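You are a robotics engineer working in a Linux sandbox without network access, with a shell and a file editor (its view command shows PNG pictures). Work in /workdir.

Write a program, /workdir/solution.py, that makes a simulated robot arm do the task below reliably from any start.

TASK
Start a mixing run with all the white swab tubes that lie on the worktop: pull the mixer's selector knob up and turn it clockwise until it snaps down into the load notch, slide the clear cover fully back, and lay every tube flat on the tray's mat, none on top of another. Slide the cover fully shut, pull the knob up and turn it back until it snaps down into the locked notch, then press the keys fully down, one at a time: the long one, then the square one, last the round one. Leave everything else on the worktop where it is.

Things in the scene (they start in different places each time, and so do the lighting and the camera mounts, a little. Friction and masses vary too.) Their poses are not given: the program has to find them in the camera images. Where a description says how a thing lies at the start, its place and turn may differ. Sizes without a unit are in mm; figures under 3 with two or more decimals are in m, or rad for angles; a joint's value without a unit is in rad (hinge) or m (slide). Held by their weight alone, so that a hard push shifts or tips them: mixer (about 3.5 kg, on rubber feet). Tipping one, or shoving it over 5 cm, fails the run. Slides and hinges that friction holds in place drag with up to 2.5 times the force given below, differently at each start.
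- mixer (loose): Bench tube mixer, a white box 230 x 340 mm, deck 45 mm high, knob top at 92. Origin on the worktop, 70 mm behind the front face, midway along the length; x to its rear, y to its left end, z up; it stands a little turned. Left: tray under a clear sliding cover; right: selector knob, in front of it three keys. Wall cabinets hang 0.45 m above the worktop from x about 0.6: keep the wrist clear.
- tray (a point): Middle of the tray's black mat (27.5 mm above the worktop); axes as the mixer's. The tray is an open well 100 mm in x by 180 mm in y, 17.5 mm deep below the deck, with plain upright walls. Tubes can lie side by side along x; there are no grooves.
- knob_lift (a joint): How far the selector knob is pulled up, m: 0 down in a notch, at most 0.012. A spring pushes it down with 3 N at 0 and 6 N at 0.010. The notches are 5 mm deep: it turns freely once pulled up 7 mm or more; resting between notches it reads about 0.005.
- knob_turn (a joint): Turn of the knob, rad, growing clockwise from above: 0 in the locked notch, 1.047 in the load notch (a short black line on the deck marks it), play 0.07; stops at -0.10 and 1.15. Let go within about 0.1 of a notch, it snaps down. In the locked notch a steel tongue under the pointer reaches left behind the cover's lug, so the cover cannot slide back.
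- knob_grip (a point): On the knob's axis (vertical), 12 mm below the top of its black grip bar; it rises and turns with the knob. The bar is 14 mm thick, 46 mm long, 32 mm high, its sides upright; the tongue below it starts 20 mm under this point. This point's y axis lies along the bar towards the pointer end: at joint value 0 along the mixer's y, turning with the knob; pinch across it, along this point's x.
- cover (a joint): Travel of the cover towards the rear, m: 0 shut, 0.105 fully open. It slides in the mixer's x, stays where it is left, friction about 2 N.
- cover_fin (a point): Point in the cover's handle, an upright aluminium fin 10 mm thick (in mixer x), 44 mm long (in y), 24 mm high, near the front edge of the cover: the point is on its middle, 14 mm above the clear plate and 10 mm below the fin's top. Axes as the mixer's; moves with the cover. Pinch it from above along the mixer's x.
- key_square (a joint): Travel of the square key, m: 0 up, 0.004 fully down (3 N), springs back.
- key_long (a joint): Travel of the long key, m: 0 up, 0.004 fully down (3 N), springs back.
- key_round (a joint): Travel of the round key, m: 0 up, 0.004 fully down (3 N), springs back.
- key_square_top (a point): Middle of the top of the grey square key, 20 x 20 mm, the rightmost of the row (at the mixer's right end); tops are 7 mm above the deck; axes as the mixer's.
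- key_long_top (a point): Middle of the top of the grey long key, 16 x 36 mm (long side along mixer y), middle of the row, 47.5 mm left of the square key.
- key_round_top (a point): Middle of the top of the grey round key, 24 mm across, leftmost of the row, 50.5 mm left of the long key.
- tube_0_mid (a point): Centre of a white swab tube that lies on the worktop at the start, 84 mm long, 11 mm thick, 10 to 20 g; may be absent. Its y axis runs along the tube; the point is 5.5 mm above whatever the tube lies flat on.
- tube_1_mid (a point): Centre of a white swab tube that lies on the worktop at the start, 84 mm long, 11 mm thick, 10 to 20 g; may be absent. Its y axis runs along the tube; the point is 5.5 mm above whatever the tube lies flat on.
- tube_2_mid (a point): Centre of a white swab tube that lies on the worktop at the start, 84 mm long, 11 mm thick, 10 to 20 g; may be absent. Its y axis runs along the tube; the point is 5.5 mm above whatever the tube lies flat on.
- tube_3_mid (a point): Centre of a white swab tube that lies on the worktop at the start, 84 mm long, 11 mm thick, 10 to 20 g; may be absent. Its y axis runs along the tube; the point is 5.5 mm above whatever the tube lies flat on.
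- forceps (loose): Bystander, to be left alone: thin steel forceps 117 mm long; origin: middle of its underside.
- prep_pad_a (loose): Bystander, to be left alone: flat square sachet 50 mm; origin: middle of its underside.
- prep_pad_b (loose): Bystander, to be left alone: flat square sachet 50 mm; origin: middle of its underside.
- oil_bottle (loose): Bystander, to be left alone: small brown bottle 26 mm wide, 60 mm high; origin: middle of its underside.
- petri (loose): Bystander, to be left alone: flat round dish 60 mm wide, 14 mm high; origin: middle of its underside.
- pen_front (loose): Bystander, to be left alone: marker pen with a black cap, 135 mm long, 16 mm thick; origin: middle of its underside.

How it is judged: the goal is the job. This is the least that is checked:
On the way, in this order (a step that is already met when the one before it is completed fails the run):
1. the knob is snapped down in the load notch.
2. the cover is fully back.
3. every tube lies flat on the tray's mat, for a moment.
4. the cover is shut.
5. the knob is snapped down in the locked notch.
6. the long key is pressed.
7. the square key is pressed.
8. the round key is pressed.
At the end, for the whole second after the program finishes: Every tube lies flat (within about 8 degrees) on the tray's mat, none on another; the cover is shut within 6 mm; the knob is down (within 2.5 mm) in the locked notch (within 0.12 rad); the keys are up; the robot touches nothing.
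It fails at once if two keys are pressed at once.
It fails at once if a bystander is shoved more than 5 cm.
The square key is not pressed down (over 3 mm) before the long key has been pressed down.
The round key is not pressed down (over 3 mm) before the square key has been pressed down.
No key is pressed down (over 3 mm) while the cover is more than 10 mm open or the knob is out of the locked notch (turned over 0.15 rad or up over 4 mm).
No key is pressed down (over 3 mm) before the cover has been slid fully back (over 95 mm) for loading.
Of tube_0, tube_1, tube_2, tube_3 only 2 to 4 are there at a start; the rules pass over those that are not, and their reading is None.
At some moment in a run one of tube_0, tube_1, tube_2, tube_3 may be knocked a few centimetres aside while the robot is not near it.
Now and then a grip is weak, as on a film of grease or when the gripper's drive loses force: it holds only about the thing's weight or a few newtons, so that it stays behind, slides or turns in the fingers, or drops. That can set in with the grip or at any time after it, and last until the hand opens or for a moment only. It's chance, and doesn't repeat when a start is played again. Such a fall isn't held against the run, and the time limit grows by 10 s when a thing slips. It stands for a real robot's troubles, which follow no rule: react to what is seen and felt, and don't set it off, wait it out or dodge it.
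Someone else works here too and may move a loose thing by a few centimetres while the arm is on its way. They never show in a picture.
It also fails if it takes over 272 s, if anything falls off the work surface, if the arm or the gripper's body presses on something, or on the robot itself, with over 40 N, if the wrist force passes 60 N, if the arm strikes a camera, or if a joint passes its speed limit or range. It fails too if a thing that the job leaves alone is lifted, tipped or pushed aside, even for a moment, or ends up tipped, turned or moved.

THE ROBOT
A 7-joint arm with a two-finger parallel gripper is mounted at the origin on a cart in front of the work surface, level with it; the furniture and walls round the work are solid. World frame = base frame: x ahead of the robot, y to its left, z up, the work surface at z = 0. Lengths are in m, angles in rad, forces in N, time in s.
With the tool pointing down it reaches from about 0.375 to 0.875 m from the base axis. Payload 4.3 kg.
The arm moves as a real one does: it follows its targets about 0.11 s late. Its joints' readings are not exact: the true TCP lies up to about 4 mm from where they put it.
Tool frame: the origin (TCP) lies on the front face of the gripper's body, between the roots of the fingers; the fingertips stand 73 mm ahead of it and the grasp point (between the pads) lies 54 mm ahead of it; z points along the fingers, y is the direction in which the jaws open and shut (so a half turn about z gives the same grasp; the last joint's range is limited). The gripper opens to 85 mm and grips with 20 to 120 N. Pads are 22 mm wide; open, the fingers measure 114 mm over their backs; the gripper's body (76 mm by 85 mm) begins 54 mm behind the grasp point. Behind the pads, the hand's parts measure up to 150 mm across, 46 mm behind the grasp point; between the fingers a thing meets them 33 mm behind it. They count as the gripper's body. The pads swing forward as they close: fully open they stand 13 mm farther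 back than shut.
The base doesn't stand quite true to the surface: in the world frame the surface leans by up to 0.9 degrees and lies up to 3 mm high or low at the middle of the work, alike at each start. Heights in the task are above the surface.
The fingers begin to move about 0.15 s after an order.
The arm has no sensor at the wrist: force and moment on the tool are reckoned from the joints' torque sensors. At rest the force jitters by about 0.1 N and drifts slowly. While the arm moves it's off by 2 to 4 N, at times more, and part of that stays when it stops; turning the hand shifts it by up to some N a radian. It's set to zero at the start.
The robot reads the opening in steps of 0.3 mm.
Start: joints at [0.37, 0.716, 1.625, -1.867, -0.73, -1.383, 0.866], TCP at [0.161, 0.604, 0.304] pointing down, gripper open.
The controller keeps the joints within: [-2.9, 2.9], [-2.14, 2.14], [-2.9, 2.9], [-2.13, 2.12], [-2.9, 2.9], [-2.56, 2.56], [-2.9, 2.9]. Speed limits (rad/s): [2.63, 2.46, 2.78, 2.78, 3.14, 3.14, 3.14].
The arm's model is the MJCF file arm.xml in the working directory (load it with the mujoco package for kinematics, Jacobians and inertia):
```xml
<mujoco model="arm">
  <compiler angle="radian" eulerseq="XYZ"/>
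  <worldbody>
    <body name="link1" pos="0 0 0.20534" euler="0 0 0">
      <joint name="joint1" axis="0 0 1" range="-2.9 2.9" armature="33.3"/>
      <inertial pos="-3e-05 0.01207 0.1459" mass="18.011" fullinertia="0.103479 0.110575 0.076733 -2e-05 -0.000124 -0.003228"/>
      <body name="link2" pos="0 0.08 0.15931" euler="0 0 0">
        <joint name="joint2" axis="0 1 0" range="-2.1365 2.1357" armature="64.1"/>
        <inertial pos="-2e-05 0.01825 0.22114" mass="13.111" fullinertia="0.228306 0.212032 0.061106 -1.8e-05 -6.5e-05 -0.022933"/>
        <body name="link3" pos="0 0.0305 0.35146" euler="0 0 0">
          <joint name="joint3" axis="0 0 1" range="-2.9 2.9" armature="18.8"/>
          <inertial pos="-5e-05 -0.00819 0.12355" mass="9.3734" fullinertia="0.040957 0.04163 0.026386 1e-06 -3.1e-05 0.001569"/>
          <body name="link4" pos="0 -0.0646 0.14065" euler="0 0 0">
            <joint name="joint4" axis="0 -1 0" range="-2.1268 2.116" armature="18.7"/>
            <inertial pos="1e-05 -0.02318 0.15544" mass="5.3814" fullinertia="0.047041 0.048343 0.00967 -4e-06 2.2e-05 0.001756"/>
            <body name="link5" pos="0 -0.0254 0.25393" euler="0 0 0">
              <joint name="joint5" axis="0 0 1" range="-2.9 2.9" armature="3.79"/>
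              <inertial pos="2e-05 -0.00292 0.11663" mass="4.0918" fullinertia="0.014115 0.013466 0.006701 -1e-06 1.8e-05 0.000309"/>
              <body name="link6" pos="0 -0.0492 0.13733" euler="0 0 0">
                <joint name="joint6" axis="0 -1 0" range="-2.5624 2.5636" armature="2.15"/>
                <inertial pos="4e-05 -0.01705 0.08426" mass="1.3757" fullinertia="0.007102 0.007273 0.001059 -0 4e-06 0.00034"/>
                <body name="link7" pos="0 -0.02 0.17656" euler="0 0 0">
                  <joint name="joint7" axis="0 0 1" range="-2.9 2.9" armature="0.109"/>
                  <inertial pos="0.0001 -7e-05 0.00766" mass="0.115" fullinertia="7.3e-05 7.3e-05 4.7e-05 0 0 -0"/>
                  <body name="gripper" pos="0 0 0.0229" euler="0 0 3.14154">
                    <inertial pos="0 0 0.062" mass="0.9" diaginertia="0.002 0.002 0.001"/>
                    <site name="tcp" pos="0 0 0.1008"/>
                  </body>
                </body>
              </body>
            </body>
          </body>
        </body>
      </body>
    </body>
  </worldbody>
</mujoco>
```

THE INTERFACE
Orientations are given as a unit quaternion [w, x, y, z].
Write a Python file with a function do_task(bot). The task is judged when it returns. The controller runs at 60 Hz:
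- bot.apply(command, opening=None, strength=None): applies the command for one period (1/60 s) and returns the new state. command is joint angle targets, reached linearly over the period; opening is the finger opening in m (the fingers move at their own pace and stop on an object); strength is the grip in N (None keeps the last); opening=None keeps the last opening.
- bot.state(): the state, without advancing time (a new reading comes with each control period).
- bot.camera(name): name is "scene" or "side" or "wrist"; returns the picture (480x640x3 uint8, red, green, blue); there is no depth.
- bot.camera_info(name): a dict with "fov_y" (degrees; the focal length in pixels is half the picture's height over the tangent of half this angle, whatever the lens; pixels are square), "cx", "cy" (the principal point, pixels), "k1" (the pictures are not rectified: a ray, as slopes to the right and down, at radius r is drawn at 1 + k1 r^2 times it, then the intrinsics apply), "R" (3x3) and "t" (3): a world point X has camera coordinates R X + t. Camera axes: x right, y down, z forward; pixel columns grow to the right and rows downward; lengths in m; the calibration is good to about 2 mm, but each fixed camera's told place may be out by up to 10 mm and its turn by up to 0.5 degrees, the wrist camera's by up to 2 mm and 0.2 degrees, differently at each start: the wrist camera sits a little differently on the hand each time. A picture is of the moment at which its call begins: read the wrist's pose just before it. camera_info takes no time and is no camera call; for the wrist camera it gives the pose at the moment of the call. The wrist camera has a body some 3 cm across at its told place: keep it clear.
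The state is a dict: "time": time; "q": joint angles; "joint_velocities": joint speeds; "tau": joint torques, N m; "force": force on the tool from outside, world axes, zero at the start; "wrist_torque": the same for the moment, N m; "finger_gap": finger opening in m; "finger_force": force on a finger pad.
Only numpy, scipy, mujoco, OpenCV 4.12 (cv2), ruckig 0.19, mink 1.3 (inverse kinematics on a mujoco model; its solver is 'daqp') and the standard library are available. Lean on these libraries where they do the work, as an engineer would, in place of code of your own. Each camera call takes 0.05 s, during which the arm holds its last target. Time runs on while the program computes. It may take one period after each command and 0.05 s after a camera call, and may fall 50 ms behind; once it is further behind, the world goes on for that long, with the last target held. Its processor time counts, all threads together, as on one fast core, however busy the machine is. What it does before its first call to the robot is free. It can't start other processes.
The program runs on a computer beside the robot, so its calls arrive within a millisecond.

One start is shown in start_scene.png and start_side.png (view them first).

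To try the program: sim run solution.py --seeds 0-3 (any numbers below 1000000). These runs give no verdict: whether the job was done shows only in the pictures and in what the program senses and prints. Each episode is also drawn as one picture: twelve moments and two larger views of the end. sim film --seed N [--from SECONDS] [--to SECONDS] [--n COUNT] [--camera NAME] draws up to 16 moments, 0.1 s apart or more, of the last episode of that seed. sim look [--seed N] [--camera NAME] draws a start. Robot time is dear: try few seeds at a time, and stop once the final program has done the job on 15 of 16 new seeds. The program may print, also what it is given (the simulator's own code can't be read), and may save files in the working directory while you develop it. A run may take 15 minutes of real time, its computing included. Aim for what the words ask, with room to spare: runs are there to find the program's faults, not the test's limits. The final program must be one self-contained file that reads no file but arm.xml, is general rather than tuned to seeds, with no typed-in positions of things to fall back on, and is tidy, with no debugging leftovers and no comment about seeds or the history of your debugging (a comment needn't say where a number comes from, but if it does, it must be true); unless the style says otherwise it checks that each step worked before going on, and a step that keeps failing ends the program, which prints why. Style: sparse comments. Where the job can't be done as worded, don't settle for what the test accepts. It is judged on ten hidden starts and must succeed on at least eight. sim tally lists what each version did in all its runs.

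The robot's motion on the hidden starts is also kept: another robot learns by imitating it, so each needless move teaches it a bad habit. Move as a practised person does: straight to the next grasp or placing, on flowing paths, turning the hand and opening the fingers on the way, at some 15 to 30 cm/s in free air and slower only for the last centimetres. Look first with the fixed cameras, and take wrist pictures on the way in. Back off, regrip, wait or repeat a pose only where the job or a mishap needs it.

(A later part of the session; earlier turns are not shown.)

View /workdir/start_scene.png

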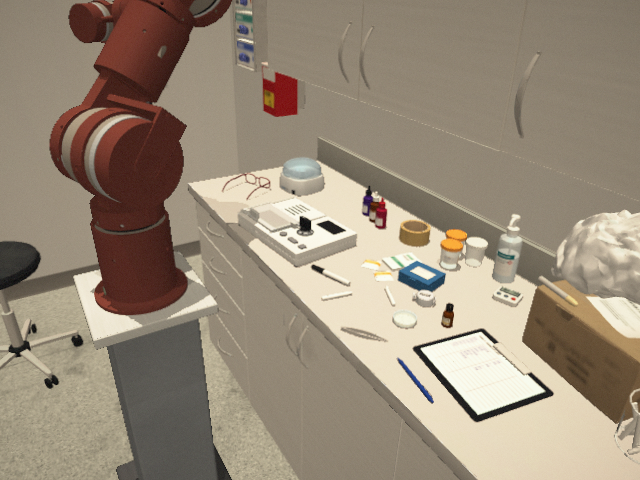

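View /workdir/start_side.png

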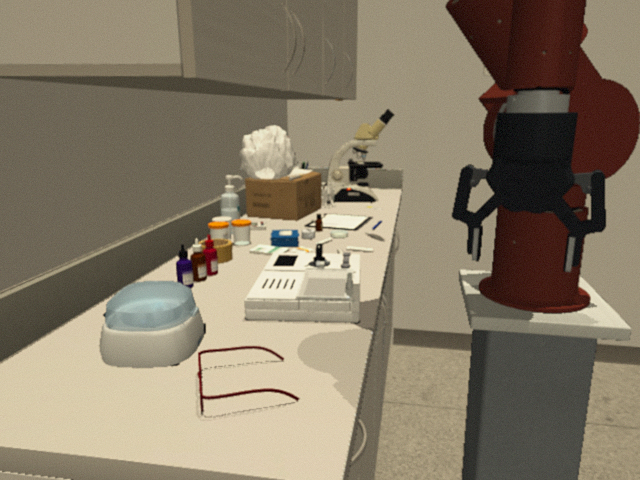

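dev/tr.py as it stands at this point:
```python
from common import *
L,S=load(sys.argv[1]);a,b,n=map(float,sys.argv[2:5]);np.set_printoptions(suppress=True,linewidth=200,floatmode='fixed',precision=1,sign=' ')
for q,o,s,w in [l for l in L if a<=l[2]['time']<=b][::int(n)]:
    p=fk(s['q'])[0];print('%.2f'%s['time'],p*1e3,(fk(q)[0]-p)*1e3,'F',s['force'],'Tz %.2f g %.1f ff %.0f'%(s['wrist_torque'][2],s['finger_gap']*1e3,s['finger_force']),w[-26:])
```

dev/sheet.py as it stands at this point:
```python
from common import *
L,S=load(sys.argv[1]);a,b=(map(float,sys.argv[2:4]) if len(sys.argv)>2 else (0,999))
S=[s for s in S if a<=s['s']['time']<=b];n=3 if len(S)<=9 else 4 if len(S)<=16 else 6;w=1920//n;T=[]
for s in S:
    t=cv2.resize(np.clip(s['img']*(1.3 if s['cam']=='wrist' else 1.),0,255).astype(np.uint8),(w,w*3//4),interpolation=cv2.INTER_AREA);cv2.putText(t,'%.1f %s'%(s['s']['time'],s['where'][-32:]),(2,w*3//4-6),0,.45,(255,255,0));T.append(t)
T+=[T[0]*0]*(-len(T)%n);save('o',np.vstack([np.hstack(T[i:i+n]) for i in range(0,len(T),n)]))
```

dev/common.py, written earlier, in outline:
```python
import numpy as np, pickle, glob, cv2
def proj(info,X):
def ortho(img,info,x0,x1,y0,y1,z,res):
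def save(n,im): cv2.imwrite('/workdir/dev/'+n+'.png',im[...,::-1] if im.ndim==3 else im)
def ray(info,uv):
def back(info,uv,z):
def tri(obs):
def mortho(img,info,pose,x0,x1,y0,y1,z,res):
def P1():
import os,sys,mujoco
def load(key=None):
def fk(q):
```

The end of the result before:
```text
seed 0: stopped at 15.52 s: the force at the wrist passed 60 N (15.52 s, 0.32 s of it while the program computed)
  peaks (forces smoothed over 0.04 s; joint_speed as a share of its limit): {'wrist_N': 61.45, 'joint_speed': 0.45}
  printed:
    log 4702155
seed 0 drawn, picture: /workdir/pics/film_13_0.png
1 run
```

```bash
cd /workdir/dev; python tr.py 4702155 3.2 11.9 5; echo; python tr.py 4702155 14.3 16 2; python sheet.py 4702155
```

View /workdir/dev/o.png

```text
3.20 [ 507.6   44.7  127.1] [ 8.7 -4.5 -1.9] F [-2.5 -0.1 -0.6] Tz 0.01 g 39.9 ff 0 turn_knob/hover
3.33 [ 515.5   36.4  125.1] [ 2.8  1.5 -0.9] F [-3.1  0.8  0.3] Tz 0.01 g 39.9 ff 0 turn_knob/descend
3.42 [ 516.8   37.2  124.8] [ 1.9  0.5 -4.7] F [-3.4  0.1  0.4] Tz 0.07 g 39.9 ff 0 turn_knob/descend
3.50 [ 517.5   38.6  122.9] [  1.1  -1.0 -11.3] F [-4.6  1.0  1.7] Tz 0.07 g 39.9 ff 0 turn_knob/descend
3.58 [ 522.0   39.2  117.6] [ -3.4  -1.5 -15.9] F [-3.5  1.2  1.6] Tz 0.04 g 39.9 ff 0 turn_knob/descend
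3.67 [ 524.3   38.7  107.4] [ -5.6  -1.1 -15.6] F [-2.1  0.6  0.9] Tz 0.04 g 39.9 ff 0 turn_knob/descend
3.75 [ 521.5   37.7   94.3] [ -2.8  -0.1 -10.7] F [-2.1  1.3 -1.1] Tz 0.01 g 39.9 ff 0 turn_knob/descend
3.83 [ 517.9   36.7   82.7] [ 0.8  0.9 -2.6] F [-1.8 -0.3  0.2] Tz 0.04 g 39.9 ff 0 turn_knob/descend
3.92 [ 515.9   36.4   76.4] [ 2.8  1.2  3.3] F [-2.2  0.3 -0.2] Tz 0.03 g 39.9 ff 0 turn_knob/grip/wait
4.00 [ 515.8   36.8   75.8] [ 2.8  0.9  3.9] F [-2.9  0.6  0.4] Tz 0.03 g 39.9 ff 0 turn_knob/grip/wait
4.08 [ 516.6   37.0   77.2] [ 2.1  0.7  2.5] F [-2.8  0.8 -0.4] Tz 0.03 g 31.6 ff 0 turn_knob/grip/wait
4.17 [ 517.5   37.1   78.9] [ 1.1  0.5  0.8] F [-2.9  1.0 -0.9] Tz 0.01 g 19.3 ff 0 turn_knob/grip/wait
4.25 [ 517.9   37.2   79.9] [ 0.7  0.4 -0.2] F [-11.4  -0.4  -4.5] Tz 0.11 g 13.8 ff 44 turn_knob/grip/wait
4.33 [ 517.9   37.3   79.9] [ 0.7  0.3 -0.1] F [-11.9  -2.5  -5.1] Tz 0.05 g 13.8 ff 44 turn_knob
4.42 [ 517.9   37.3   79.9] [ 0.7  0.3  1.8] F [-11.7  -2.4  -5.3] Tz 0.07 g 13.8 ff 44 turn_knob
4.50 [ 518.2   37.4   80.6] [ 0.5  0.3  4.5] F [-12.6  -2.7  -5.4] Tz 0.08 g 13.8 ff 45 turn_knob
4.58 [ 518.0   37.4   82.9] [ 0.7  0.2  5.4] F [-4.4 -3.8 -6.5] Tz -0.00 g 13.8 ff 42 turn_knob
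4.67 [ 517.8   37.6   86.2] [ 0.9  0.1  3.5] F [-0.7 -6.4 -8.0] Tz -0.08 g 13.8 ff 41 turn_knob
4.75 [ 517.8   37.7   88.9] [ 0.8 -0.0  0.8] F [-1.6 -8.8 -8.1] Tz -0.10 g 13.8 ff 41 turn_knob/wait
4.83 [ 517.9   37.7   89.7] [ 0.8 -0.1 -0.1] F [-2.6 -9.4 -8.5] Tz -0.11 g 13.8 ff 42 turn_knob
4.92 [ 517.9   37.7   89.7] [ 0.8 -0.1 -0.0] F [-2.1 -9.2 -8.7] Tz -0.10 g 13.8 ff 42 turn_knob
5.00 [ 517.9   37.7   89.7] [ 0.8 -0.0 -0.1] F [-2.7 -9.3 -9.2] Tz -0.10 g 13.8 ff 42 turn_knob
5.08 [ 518.1   37.6   89.9] [ 0.6  0.1 -0.2] F [-6.2 -7.0 -8.5] Tz -0.02 g 13.8 ff 42 turn_knob
5.17 [ 518.6   37.6   90.2] [ 0.0  0.1 -0.5] F [-12.8  -5.2  -8.0] Tz 0.10 g 13.8 ff 44 turn_knob
5.25 [ 519.6   37.9   90.7] [-0.9 -0.3 -1.0] F [-11.7  -4.8  -8.2] Tz 0.11 g 13.8 ff 43 turn_knob
5.33 [ 519.9   38.2   91.0] [-1.2 -0.5 -1.3] F [-9.4 -5.4 -9.5] Tz 0.01 g 13.8 ff 41 turn_knob
5.42 [ 519.5   38.2   91.1] [-0.9 -0.6 -1.4] F [-1.2 -5.8 -8.7] Tz -0.01 g 13.8 ff 38 turn_knob
5.50 [ 519.6   38.3   91.2] [-1.0 -0.6 -1.5] F [-2.0 -5.7 -9.3] Tz -0.04 g 13.8 ff 39 turn_knob
5.58 [ 519.6   38.3   91.3] [-1.0 -0.7 -1.6] F [-1.2 -5.7 -9.3] Tz -0.04 g 13.8 ff 39 turn_knob
5.67 [ 519.7   38.3   91.4] [-1.0 -0.7 -1.8] F [-0.6 -5.2 -9.0] Tz -0.07 g 13.8 ff 39 turn_knob
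5.75 [ 519.7   38.4   91.6] [-1.0 -0.7 -1.9] F [  0.2  -5.1 -12.0] Tz -0.07 g 13.8 ff 39 turn_knob
5.83 [ 519.6   38.4   91.7] [-1.0 -0.7 -2.0] F [  0.6  -4.0 -19.5] Tz -0.08 g 13.8 ff 38 turn_knob
5.92 [ 519.6   38.4   91.8] [-0.9 -0.8 -2.2] F [  1.9  -5.2 -23.5] Tz -0.09 g 13.8 ff 39 turn_knob
6.00 [ 519.6   38.5   92.0] [-0.9 -0.8 -2.3] F [  2.3  -3.4 -23.6] Tz -0.10 g 13.8 ff 39 turn_knob
6.08 [ 519.6   38.5   92.0] [-0.9 -0.9 -2.3] F [  2.0  -3.2 -24.3] Tz -0.11 g 13.8 ff 40 turn_knob
6.17 [ 519.5   38.6   91.9] [-0.9 -1.0 -2.3] F [  3.0  -5.2 -23.3] Tz -0.14 g 13.8 ff 40 turn_knob
6.25 [ 519.5   38.7   91.9] [-0.8 -1.0 -2.2] F [  3.4  -6.3 -23.1] Tz -0.16 g 13.8 ff 40 turn_knob
6.33 [ 519.5   38.5   91.6] [-0.9 -0.8 -2.9] F [  2.7  -2.1 -16.6] Tz -0.12 g 13.8 ff 42 turn_knob
6.42 [ 519.8   38.3   90.8] [-1.1 -0.7 -4.7] F [-2.9  1.3 -8.5] Tz -0.09 g 13.8 ff 44 turn_knob
6.50 [ 519.7   38.2   88.4] [-1.0 -0.6 -3.7] F [-1.7  3.7 -6.5] Tz -0.07 g 13.8 ff 45 turn_knob/release/wait
6.58 [ 519.4   38.3   85.7] [-0.8 -0.7 -1.0] F [ 3.4  2.4 -5.7] Tz -0.07 g 13.8 ff 44 turn_knob/release/wait
6.67 [ 519.3   38.1   84.7] [-0.7 -0.4  0.0] F [ 2.7 -0.8  0.3] Tz -0.09 g 24.8 ff 0 turn_knob/rise
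6.75 [ 519.4   38.0   84.7] [-0.7 -0.4  1.6] F [ 2.8 -0.4  0.7] Tz -0.10 g 37.0 ff 0 turn_knob/rise
6.83 [ 519.4   38.0   84.9] [-0.8 -0.4  7.5] F [ 2.7 -0.2 -0.3] Tz -0.09 g 39.9 ff 0 turn_knob/rise
6.92 [ 517.2   37.1   87.6] [  1.4   0.6  14.9] F [ 3.3  0.2 -1.4] Tz -0.11 g 39.9 ff 0 turn_knob/rise
7.00 [ 513.0   35.5   95.6] [  5.6   2.2  17.7] F [ 1.4 -0.9 -3.4] Tz -0.06 g 39.9 ff 0 turn_knob/rise
7.13 [ 517.6   37.1  115.1] [ 0.8  1.0  6.2] F [ 1.3 -0.5 -0.6] Tz -0.04 g 39.9 ff 0 slide_cover/hover
7.22 [ 520.9   38.7  123.4] [-4.2  2.8  0.7] F [ 2.8 -0.7 -1.2] Tz -0.09 g 38.6 ff 0 slide_cover/hover
7.30 [ 519.6   42.6  126.8] [-7.0  6.7 -2.8] F [ 3.8 -3.3 -1.3] Tz -0.12 g 34.1 ff 0 slide_cover/hover
7.38 [ 516.4   49.8  127.0] [-10.1  11.9  -3.9] F [ 3.8 -3.6 -1.0] Tz -0.12 g 34.1 ff 0 slide_cover/hover
7.47 [ 511.1   60.6  127.2] [-13.5  18.0  -5.1] F [ 4.3 -3.8 -1.6] Tz -0.13 g 34.1 ff 0 slide_cover/hover
7.55 [ 504.4   76.4  126.8] [-16.6  21.4  -6.0] F [ 3.2 -1.0 -0.3] Tz -0.10 g 34.1 ff 0 slide_cover/hover
7.63 [ 494.6   95.5  125.6] [-16.8  21.7  -6.0] F [ 2.2 -0.6 -1.0] Tz -0.06 g 34.1 ff 0 slide_cover/hover
7.72 [ 483.4  115.7  124.0] [-15.5  20.8  -5.6] F [ 1.9 -0.8 -1.4] Tz -0.04 g 34.1 ff 0 slide_cover/hover
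7.80 [ 472.7  136.1  122.5] [-14.8  19.8  -5.3] F [ 0.8 -0.5 -0.6] Tz 0.00 g 34.1 ff 0 slide_cover/hover
7.88 [ 462.5  156.2  121.1] [-13.8  17.6  -5.1] F [-0.2 -0.8  0.0] Tz 0.02 g 34.1 ff 0 slide_cover/hover
7.97 [ 452.8  175.1  119.8] [-11.4  12.7  -4.7] F [-1.3 -1.2 -0.3] Tz 0.07 g 34.1 ff 0 slide_cover/hover
8.05 [ 444.5  191.0  118.7] [-7.9  6.4 -4.2] F [-0.2  1.0 -0.4] Tz -0.02 g 34.1 ff 0 slide_cover/hover
8.18 [ 436.4  206.5  117.6] [-2.3 -4.3 -3.5] F [-1.7  0.1 -0.5] Tz 0.04 g 34.1 ff 0 slide_cover/descend
8.27 [ 435.2  208.5  117.1] [-2.3 -5.2 -5.2] F [-2.3 -0.4  0.4] Tz 0.05 g 34.1 ff 0 slide_cover/descend
8.35 [ 435.0  207.1  115.2] [-2.3 -3.7 -9.4] F [-2.5 -0.4  1.8] Tz 0.04 g 34.1 ff 0 slide_cover/descend
8.43 [ 434.8  205.2  109.9] [ -2.1  -1.8 -13.6] F [-3.0 -0.1  2.2] Tz 0.01 g 34.1 ff 0 slide_cover/descend
8.52 [ 434.3  204.3  100.4] [ -1.6  -0.8 -14.1] F [-1.9 -0.1  1.6] Tz 0.02 g 34.1 ff 0 slide_cover/descend
8.60 [ 433.0  203.7   88.3] [ -0.3  -0.2 -11.6] F [-1.8 -0.1  0.3] Tz 0.03 g 34.1 ff 0 slide_cover/descend
8.68 [ 431.6  203.0   76.6] [ 1.1  0.4 -6.3] F [-2.8  0.4 -0.1] Tz 0.01 g 34.1 ff 0 slide_cover/descend
8.77 [ 430.8  202.4   68.0] [ 1.9  1.0  0.4] F [-1.8  0.6 -0.6] Tz 0.01 g 34.1 ff 0 slide_cover/descend
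8.85 [ 430.6  201.9   64.8] [ 2.1  1.6  3.5] F [-2.1  1.0 -0.1] Tz -0.02 g 34.1 ff 0 slide_cover/grip/wait
8.93 [ 431.1  202.0   65.4] [ 1.6  1.5  2.9] F [-2.6  0.8 -0.3] Tz -0.01 g 32.5 ff 0 slide_cover/grip/wait
9.02 [ 432.0  202.6   67.2] [ 0.7  0.8  1.2] F [-3.3 -0.1 -1.0] Tz 0.04 g 20.6 ff 0 slide_cover/grip/wait
9.10 [ 432.6  203.2   68.6] [ 0.1  0.3 -0.3] F [ -4.8  -6.0 -13.4] Tz -0.07 g 10.3 ff 27 slide_cover/grip/wait
9.18 [ 432.6  203.2   68.9] [ 0.1  0.2 -0.6] F [ -2.0  -0.6 -21.8] Tz 0.01 g 10.3 ff 26 slide_cover/push
9.27 [ 432.6  203.1   68.9] [ 1.1  0.4 -0.6] F [ -3.1   1.6 -20.6] Tz 0.05 g 10.3 ff 26 slide_cover/push
9.35 [ 432.8  203.1   68.6] [ 5.9  0.7 -0.3] F [ -7.1   5.7 -13.5] Tz 0.18 g 10.3 ff 26 slide_cover/push
9.43 [ 436.4  203.1   68.3] [ 12.4   1.3   0.1] F [-9.8 12.1 -0.7] Tz 0.37 g 10.3 ff 28 slide_cover/push
9.52 [ 444.9  203.8   68.1] [ 16.2   1.4   0.3] F [-8.2  5.8  4.4] Tz 0.21 g 10.3 ff 29 slide_cover/push
9.60 [ 457.0  205.0   68.0] [ 16.6   0.9   0.4] F [ -7.0 -14.1   6.1] Tz -0.22 g 10.3 ff 29 slide_cover/push
9.68 [ 468.5  205.4   67.7] [ 17.5   1.3   0.6] F [-8.2  3.4 17.3] Tz 0.14 g 10.3 ff 30 slide_cover/push
9.77 [ 480.4  206.2   67.7] [ 18.1   1.3   0.6] F [-8.6  2.5 14.9] Tz 0.13 g 10.3 ff 29 slide_cover/push
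9.85 [ 493.2  206.9   67.9] [ 17.8   1.3   0.4] F [-7.0  6.0  5.0] Tz 0.14 g 10.3 ff 28 slide_cover/push
9.93 [ 505.8  207.6   68.7] [17.1  1.4 -0.4] F [ -8.3   2.0 -18.6] Tz 0.09 g 10.3 ff 26 slide_cover/push
10.02 [ 517.4  208.0   68.9] [14.2  1.5 -0.6] F [ -8.7  -0.9 -21.2] Tz -0.13 g 10.3 ff 26 slide_cover/push
10.10 [ 527.3  208.6   68.7] [ 8.1  1.1 -0.4] F [ -6.4   0.5 -20.5] Tz -0.42 g 10.3 ff 29 slide_cover/push
10.18 [ 533.4  209.0   68.3] [ 3.6  0.9  0.0] F [ -5.6   1.3 -17.4] Tz -0.50 g 10.3 ff 32 slide_cover/push
10.27 [ 536.2  208.8   68.2] [ 2.1  1.2  0.1] F [ -6.3   7.9 -14.4] Tz -0.36 g 10.3 ff 32 slide_cover/push
10.35 [ 537.3  208.7   68.3] [ 2.2  1.3  0.0] F [ -6.4   4.2 -18.6] Tz -0.42 g 10.3 ff 32 slide_cover/push
10.43 [ 537.9  208.9   68.4] [ 2.5  1.2 -0.1] F [ -6.6  -4.9 -23.8] Tz -0.60 g 10.3 ff 32 slide_cover/push
10.52 [ 539.5  209.4   68.7] [ 1.0  0.7 -0.4] F [ -5.8  -3.0 -23.3] Tz -0.67 g 10.3 ff 34 slide_cover/push/wait
10.60 [ 540.1  210.0   68.8] [ 0.4  0.0 -0.5] F [ -4.8  -3.2 -22.9] Tz -0.67 g 10.3 ff 35 slide_cover/push/wait
10.68 [ 540.1  210.1   68.7] [ 0.3 -0.0 -0.4] F [ -5.9  -1.0 -22.3] Tz -0.61 g 10.3 ff 35 slide_cover/release/wait
10.77 [ 540.1  210.0   68.5] [ 0.4  0.0 -0.2] F [ -6.0   3.8 -20.8] Tz -0.53 g 10.3 ff 35 slide_cover/release/wait
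10.85 [ 540.2  210.0   68.5] [ 0.3  0.1 -0.2] F [-2.8  0.3  0.4] Tz 0.03 g 21.3 ff 0 slide_cover/rise
10.93 [ 540.2  210.0   68.5] [ 0.3  0.0  1.4] F [-2.8  0.3  0.0] Tz -0.00 g 33.2 ff 0 slide_cover/rise
11.02 [ 540.4  210.0   68.7] [ 0.1  0.1  7.3] F [-3.0  0.2 -0.7] Tz 0.01 g 34.1 ff 0 slide_cover/rise
11.10 [ 542.3  210.6   72.3] [-1.8 -0.6 14.9] F [-3.2 -0.3 -2.6] Tz 0.05 g 34.1 ff 0 slide_cover/rise
11.23 [ 544.2  208.7   90.6] [-3.7  1.4 10.1] F [-3.0  0.2 -2.7] Tz 0.02 g 34.1 ff 0 load/pick
11.32 [ 544.2  207.9  103.5] [-3.9  1.2  9.7] F [-2.9 -0.3 -2.9] Tz 0.02 g 34.1 ff 0 load/pick
11.40 [ 542.3  208.5  114.1] [-3.2 -4.3  7.1] F [-2.4  0.7 -2.0] Tz -0.01 g 30.6 ff 0 load/pick
11.48 [ 538.2  207.4  121.9] [ -1.6 -13.4   2.2] F [-2.3  1.7 -2.6] Tz 0.01 g 24.2 ff 0 load/pick
11.57 [ 535.3  200.5  125.8] [ -2.4 -22.2  -1.4] F [-1.3  3.4 -1.6] Tz -0.04 g 24.2 ff 0 load/pick
11.65 [ 531.7  187.5  126.3] [ -3.9 -29.7  -1.9] F [-1.2  3.0  0.3] Tz -0.02 g 24.2 ff 0 load/pick
11.73 [ 526.1  168.2  125.2] [ -3.7 -33.0  -0.8] F [ 0.3  1.8 -0.6] Tz -0.04 g 24.2 ff 0 load/pick
11.82 [ 519.3  144.7  124.8] [ -2.4 -32.2  -0.3] F [-0.2  2.4 -1.5] Tz -0.08 g 24.2 ff 0 load/pick
11.90 [ 513.7  120.7  125.7] [ -2.2 -30.8  -1.1] F [ 1.7  1.3 -1.0] Tz -0.08 g 24.2 ff 0 load/pick

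14.32 [ 457.7 -129.5   65.9] [ 0.2  0.1  0.0] F [ 2.6 -2.6 -0.2] Tz -0.12 g 24.2 ff 0 load/pick/push
14.35 [ 456.5 -129.4   63.4] [ 1.4 -0.1  1.7] F [ 3.2 -2.7 -0.8] Tz -0.15 g 24.2 ff 0 load/pick/push
14.38 [ 455.7 -129.4   62.2] [ 1.9 -0.6  2.2] F [ 2.9 -3.0 -0.3] Tz -0.14 g 24.2 ff 0 load/pick/push
14.42 [ 455.6 -129.4   62.0] [ 1.5 -1.4  1.4] F [ 3.2 -2.9  0.6] Tz -0.15 g 24.2 ff 0 load/pick/push
14.45 [ 455.9 -129.5   62.1] [ 0.2 -2.8 -0.5] F [ 2.9 -3.1  0.3] Tz -0.15 g 24.2 ff 0 load/pick/push
14.48 [ 456.5 -129.7   62.2] [-1.6 -4.5 -3.2] F [ 3.0 -3.0  0.5] Tz -0.12 g 24.2 ff 0 load/pick/push
14.52 [ 457.1 -130.2   62.2] [-3.8 -6.2 -6.5] F [ 2.5 -2.5  0.2] Tz -0.13 g 24.2 ff 0 load/pick/push
14.55 [ 457.8 -131.1   62.0] [ -6.0  -7.6 -10.0] F [ 2.1 -2.3  0.5] Tz -0.08 g 24.2 ff 0 load/pick/push
14.58 [ 458.1 -132.7   61.1] [ -7.7  -8.3 -13.1] F [ 2.8 -1.9  0.1] Tz -0.10 g 24.2 ff 0 load/pick/push
14.62 [ 457.8 -134.8   59.4] [ -8.8  -8.3 -15.4] F [ 3.2 -2.3  0.6] Tz -0.14 g 24.2 ff 0 load/pick/push
14.65 [ 457.0 -137.3   56.8] [ -9.0  -7.3 -16.8] F [ 3.7 -1.9 -0.3] Tz -0.16 g 24.2 ff 0 load/pick/push
14.68 [ 455.6 -139.9   53.4] [ -8.2  -5.6 -17.4] F [ 3.4 -1.2 -0.4] Tz -0.17 g 24.2 ff 0 load/pick/push
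14.72 [ 453.9 -142.6   49.4] [ -6.9  -3.5 -17.4] F [ 2.9 -1.8  0.3] Tz -0.13 g 24.2 ff 0 load/pick/push
14.75 [ 452.2 -144.8   45.1] [ -5.2  -1.3 -16.6] F [ 3.1 -2.8 -0.2] Tz -0.16 g 24.2 ff 0 load/pick/push
14.78 [ 450.5 -146.6   40.4] [ -3.5   0.4 -15.2] F [ 3.6 -2.5  0.2] Tz -0.19 g 24.2 ff 0 load/pick/push
14.82 [ 448.9 -147.6   35.8] [ -2.0   1.4 -13.0] F [ 3.4 -3.4  0.5] Tz -0.18 g 24.2 ff 0 load/pick/push
14.85 [ 447.6 -148.0   31.3] [ -0.7   1.8 -10.0] F [ 3.5 -3.5  0.2] Tz -0.18 g 24.2 ff 0 load/pick/push
14.88 [ 446.5 -148.0   27.2] [ 0.5  1.8 -7.0] F [ 4.2 -3.6  0.0] Tz -0.21 g 24.2 ff 0 load/pick/push
14.92 [ 445.4 -147.9   23.7] [ 1.6  1.7 -4.4] F [ 4.2 -3.7 -0.5] Tz -0.19 g 24.2 ff 0 load/pick/push
14.95 [ 444.4 -147.7   21.1] [ 2.6  1.5 -2.3] F [ 3.8 -2.6 -0.4] Tz -0.19 g 24.2 ff 0 load/pick/push
14.98 [ 443.7 -147.6   19.2] [ 3.3  1.4 -1.0] F [ 3.2 -2.6 -0.5] Tz -0.16 g 24.2 ff 0 load/pick/push
15.02 [ 443.3 -147.5   18.1] [ 3.7  1.3 -0.4] F [ 3.3 -2.6 -0.1] Tz -0.17 g 24.2 ff 0 load/pick/push
15.05 [ 443.2 -147.5   17.6] [ 3.8  1.3 -0.4] F [ 3.3 -2.9  0.5] Tz -0.16 g 24.2 ff 0 load/pick/push
15.08 [ 443.5 -147.5   17.6] [ 3.5  1.3 -0.8] F [ 3.0 -2.6  0.8] Tz -0.14 g 24.2 ff 0 load/pick/push
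15.12 [ 443.8 -147.5   17.5] [ 3.2  1.3 -1.3] F [ 2.7 -2.9  0.5] Tz -0.14 g 24.2 ff 0 load/pick/push
15.15 [ 444.2 -147.3   17.4] [ 2.8  1.1 -1.7] F [ 2.1 -3.1  0.5] Tz -0.11 g 24.2 ff 0 load/pick/push
15.18 [ 444.6 -147.1   17.3] [ 2.4  0.9 -2.1] F [ 2.2 -3.1  0.7] Tz -0.09 g 24.2 ff 0 load/pick/push
15.22 [ 445.0 -146.8   17.2] [ 2.0  0.6 -2.5] F [ 2.2 -3.4  0.7] Tz -0.10 g 24.2 ff 0 load/pick/push
15.25 [ 445.3 -146.5   17.0] [ 1.7  0.3 -2.8] F [ 2.2 -3.4  0.8] Tz -0.09 g 24.2 ff 0 load/pick/push
15.28 [ 445.7 -146.3   16.8] [ 1.2  0.1 -3.0] F [ 2.3 -3.6  0.6] Tz -0.08 g 24.2 ff 0 load/pick/push
15.32 [ 446.2 -146.1   16.4] [ 0.8 -0.0 -3.1] F [ 2.3 -3.8  0.8] Tz -0.09 g 24.2 ff 0 load/pick/push
15.35 [ 446.6 -146.1   15.9] [ 0.4 -0.1 -3.1] F [ 2.1 -3.7  0.5] Tz -0.09 g 24.2 ff 0 load/pick/push
15.38 [ 446.9 -146.1   15.3] [ 0.1 -0.1 -3.0] F [ 1.7 -3.9  0.3] Tz -0.07 g 24.2 ff 0 load/pick/push
15.42 [ 447.1 -146.1   14.6] [-0.2 -0.1 -2.8] F [ 1.5 -3.6  0.3] Tz -0.07 g 24.2 ff 0 load/pick/push
15.45 [ 447.2 -146.1   13.8] [-0.3 -0.1 -2.6] F [ 2.2 -3.3  0.3] Tz -0.08 g 24.2 ff 0 load/pick/push
15.48 [ 447.2 -146.1   13.0] [-0.3 -0.1 -2.3] F [ 1.5 -3.4  0.6] Tz -0.08 g 24.2 ff 0 load/pick/push
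15.52 [ 447.3 -146.2   12.5] [-0.0  0.0  0.2] F [ -3.9   3.9 106.5] Tz -0.09 g 24.2 ff 53 load/pick/grip/wait
```

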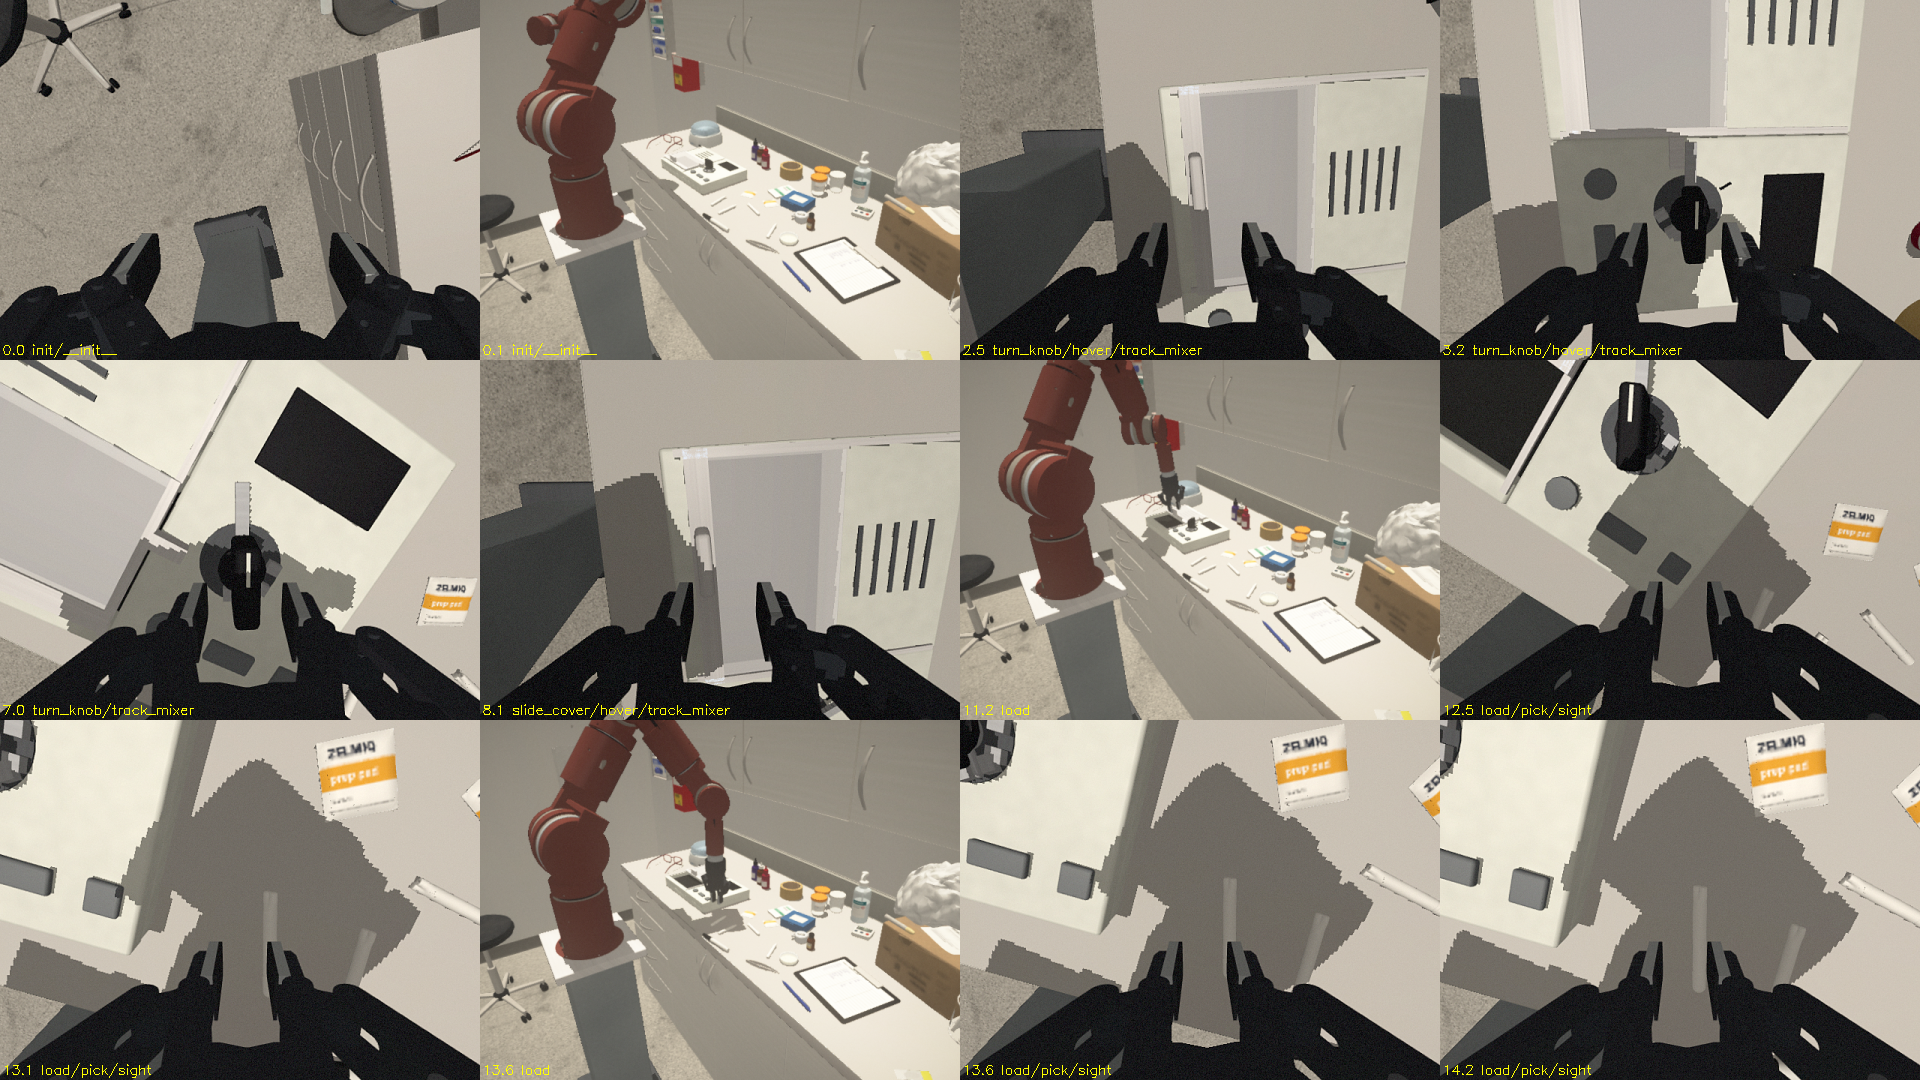

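```bash
cd /workdir/dev; cat > id.py <<'E'
from common import *
from scipy import signal
from scipy.optimize import least_squares
L,S=load(4702155);np.set_printoptions(suppress=True,linewidth=200,precision=4)
t=np.array([l[2]['time'] for l in L]);k=np.round(t*60).astype(int);N=k[-1]+1
Q=np.array([l[0] for l in L]);A=np.array([l[2]['q'] for l in L]);idx=np.maximum(np.searchsorted(k,np.arange(N),'right')-1,0);U=Q[idx]
print(np.unique(np.round(np.diff(t)*60,2),return_counts=True))
H=[]
for j in range(7):
    u=U[:,j]-U[0,j];n=45;X=np.stack([np.r_[np.zeros(i),u[:N-i]] for i in range(n)],1)[k];y=A[:,j]-U[0,j]
    D=np.diff(np.eye(n),2,axis=0)*.01
    h=np.linalg.lstsq(np.r_[X,D],np.r_[y,np.zeros(n-2)],rcond=None)[0];i=np.arange(n)
    m=h@i;print(j,'res',(X@h-y).std().round(5),'sum',h.sum().round(4),'lag',m.round(2),'var',(h@(i-m)**2).round(1),'skew',(h@(i-m)**3).round(0),np.cumsum(h)[:30:2].round(2))
    H.append((X@h-y,y))
im=np.full((1400,1800,3),255,np.uint8)
for j in range(7):
    e=A[:,j]-U[np.maximum(k-6,0),j]*.5-U[np.maximum(k-7,0),j]*.5;v=np.gradient(U[:,j])[np.maximum(k-6,0)]*60
    for s,c in((e*5000,(255,0,0)),(v*80,(0,0,255)),(H[j][0]*5000,(0,160,0)),(e*0,(0,0,0))): cv2.polylines(im,[np.c_[t*115,100+200*j-s].astype(np.int32)],0,c)
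save('o',im)
E
python id.py
```

View /workdir/dev/o.png

```text
(array([1., 4., 7.]), array([866,   8,   1]))
0 res 0.00201 sum 0.9985 lag 6.25 var -14.1 skew -170.0 [-0.16  0.04  0.23  0.43  0.68  0.88  1.01  1.09  1.12  1.11  1.09  1.06  1.04  1.01  1.  ]
1 res 0.00244 sum 1.0129 lag 6.57 var -8.0 skew 707.0 [-0.18  0.02  0.21  0.32  0.6   0.85  1.02  1.14  1.21  1.23  1.21  1.16  1.1   1.04  0.99]
2 res 0.00148 sum 0.9999 lag 6.16 var -5.9 skew 389.0 [-0.13 -0.01  0.22  0.43  0.7   0.94  1.08  1.15  1.18  1.13  1.05  1.01  1.    1.01  0.99]
3 res 0.00316 sum 1.0051 lag 7.92 var 10.7 skew 500.0 [-0.17  0.01  0.29  0.4   0.54  0.7   0.83  0.96  1.07  1.12  1.12  1.12  1.08  1.02  0.97]
4 res 0.00199 sum 1.0016 lag 6.4 var 10.1 skew 541.0 [-0.16 -0.01  0.29  0.51  0.82  1.05  1.1   1.07  1.03  1.01  0.99  0.97  0.95  0.96  0.99]
5 res 0.00272 sum 1.0002 lag 6.22 var -3.3 skew -205.0 [-0.12 -0.04  0.22  0.56  0.88  1.06  1.09  1.05  1.02  1.    0.97  0.93  0.92  0.95  1.  ]
6 res 0.00106 sum 1.0004 lag 5.91 var 12.9 skew 142.0 [-0.05  0.09  0.44  0.72  0.82  0.9   0.95  0.97  0.98  0.98  0.99  1.    1.01  1.    0.99]
```

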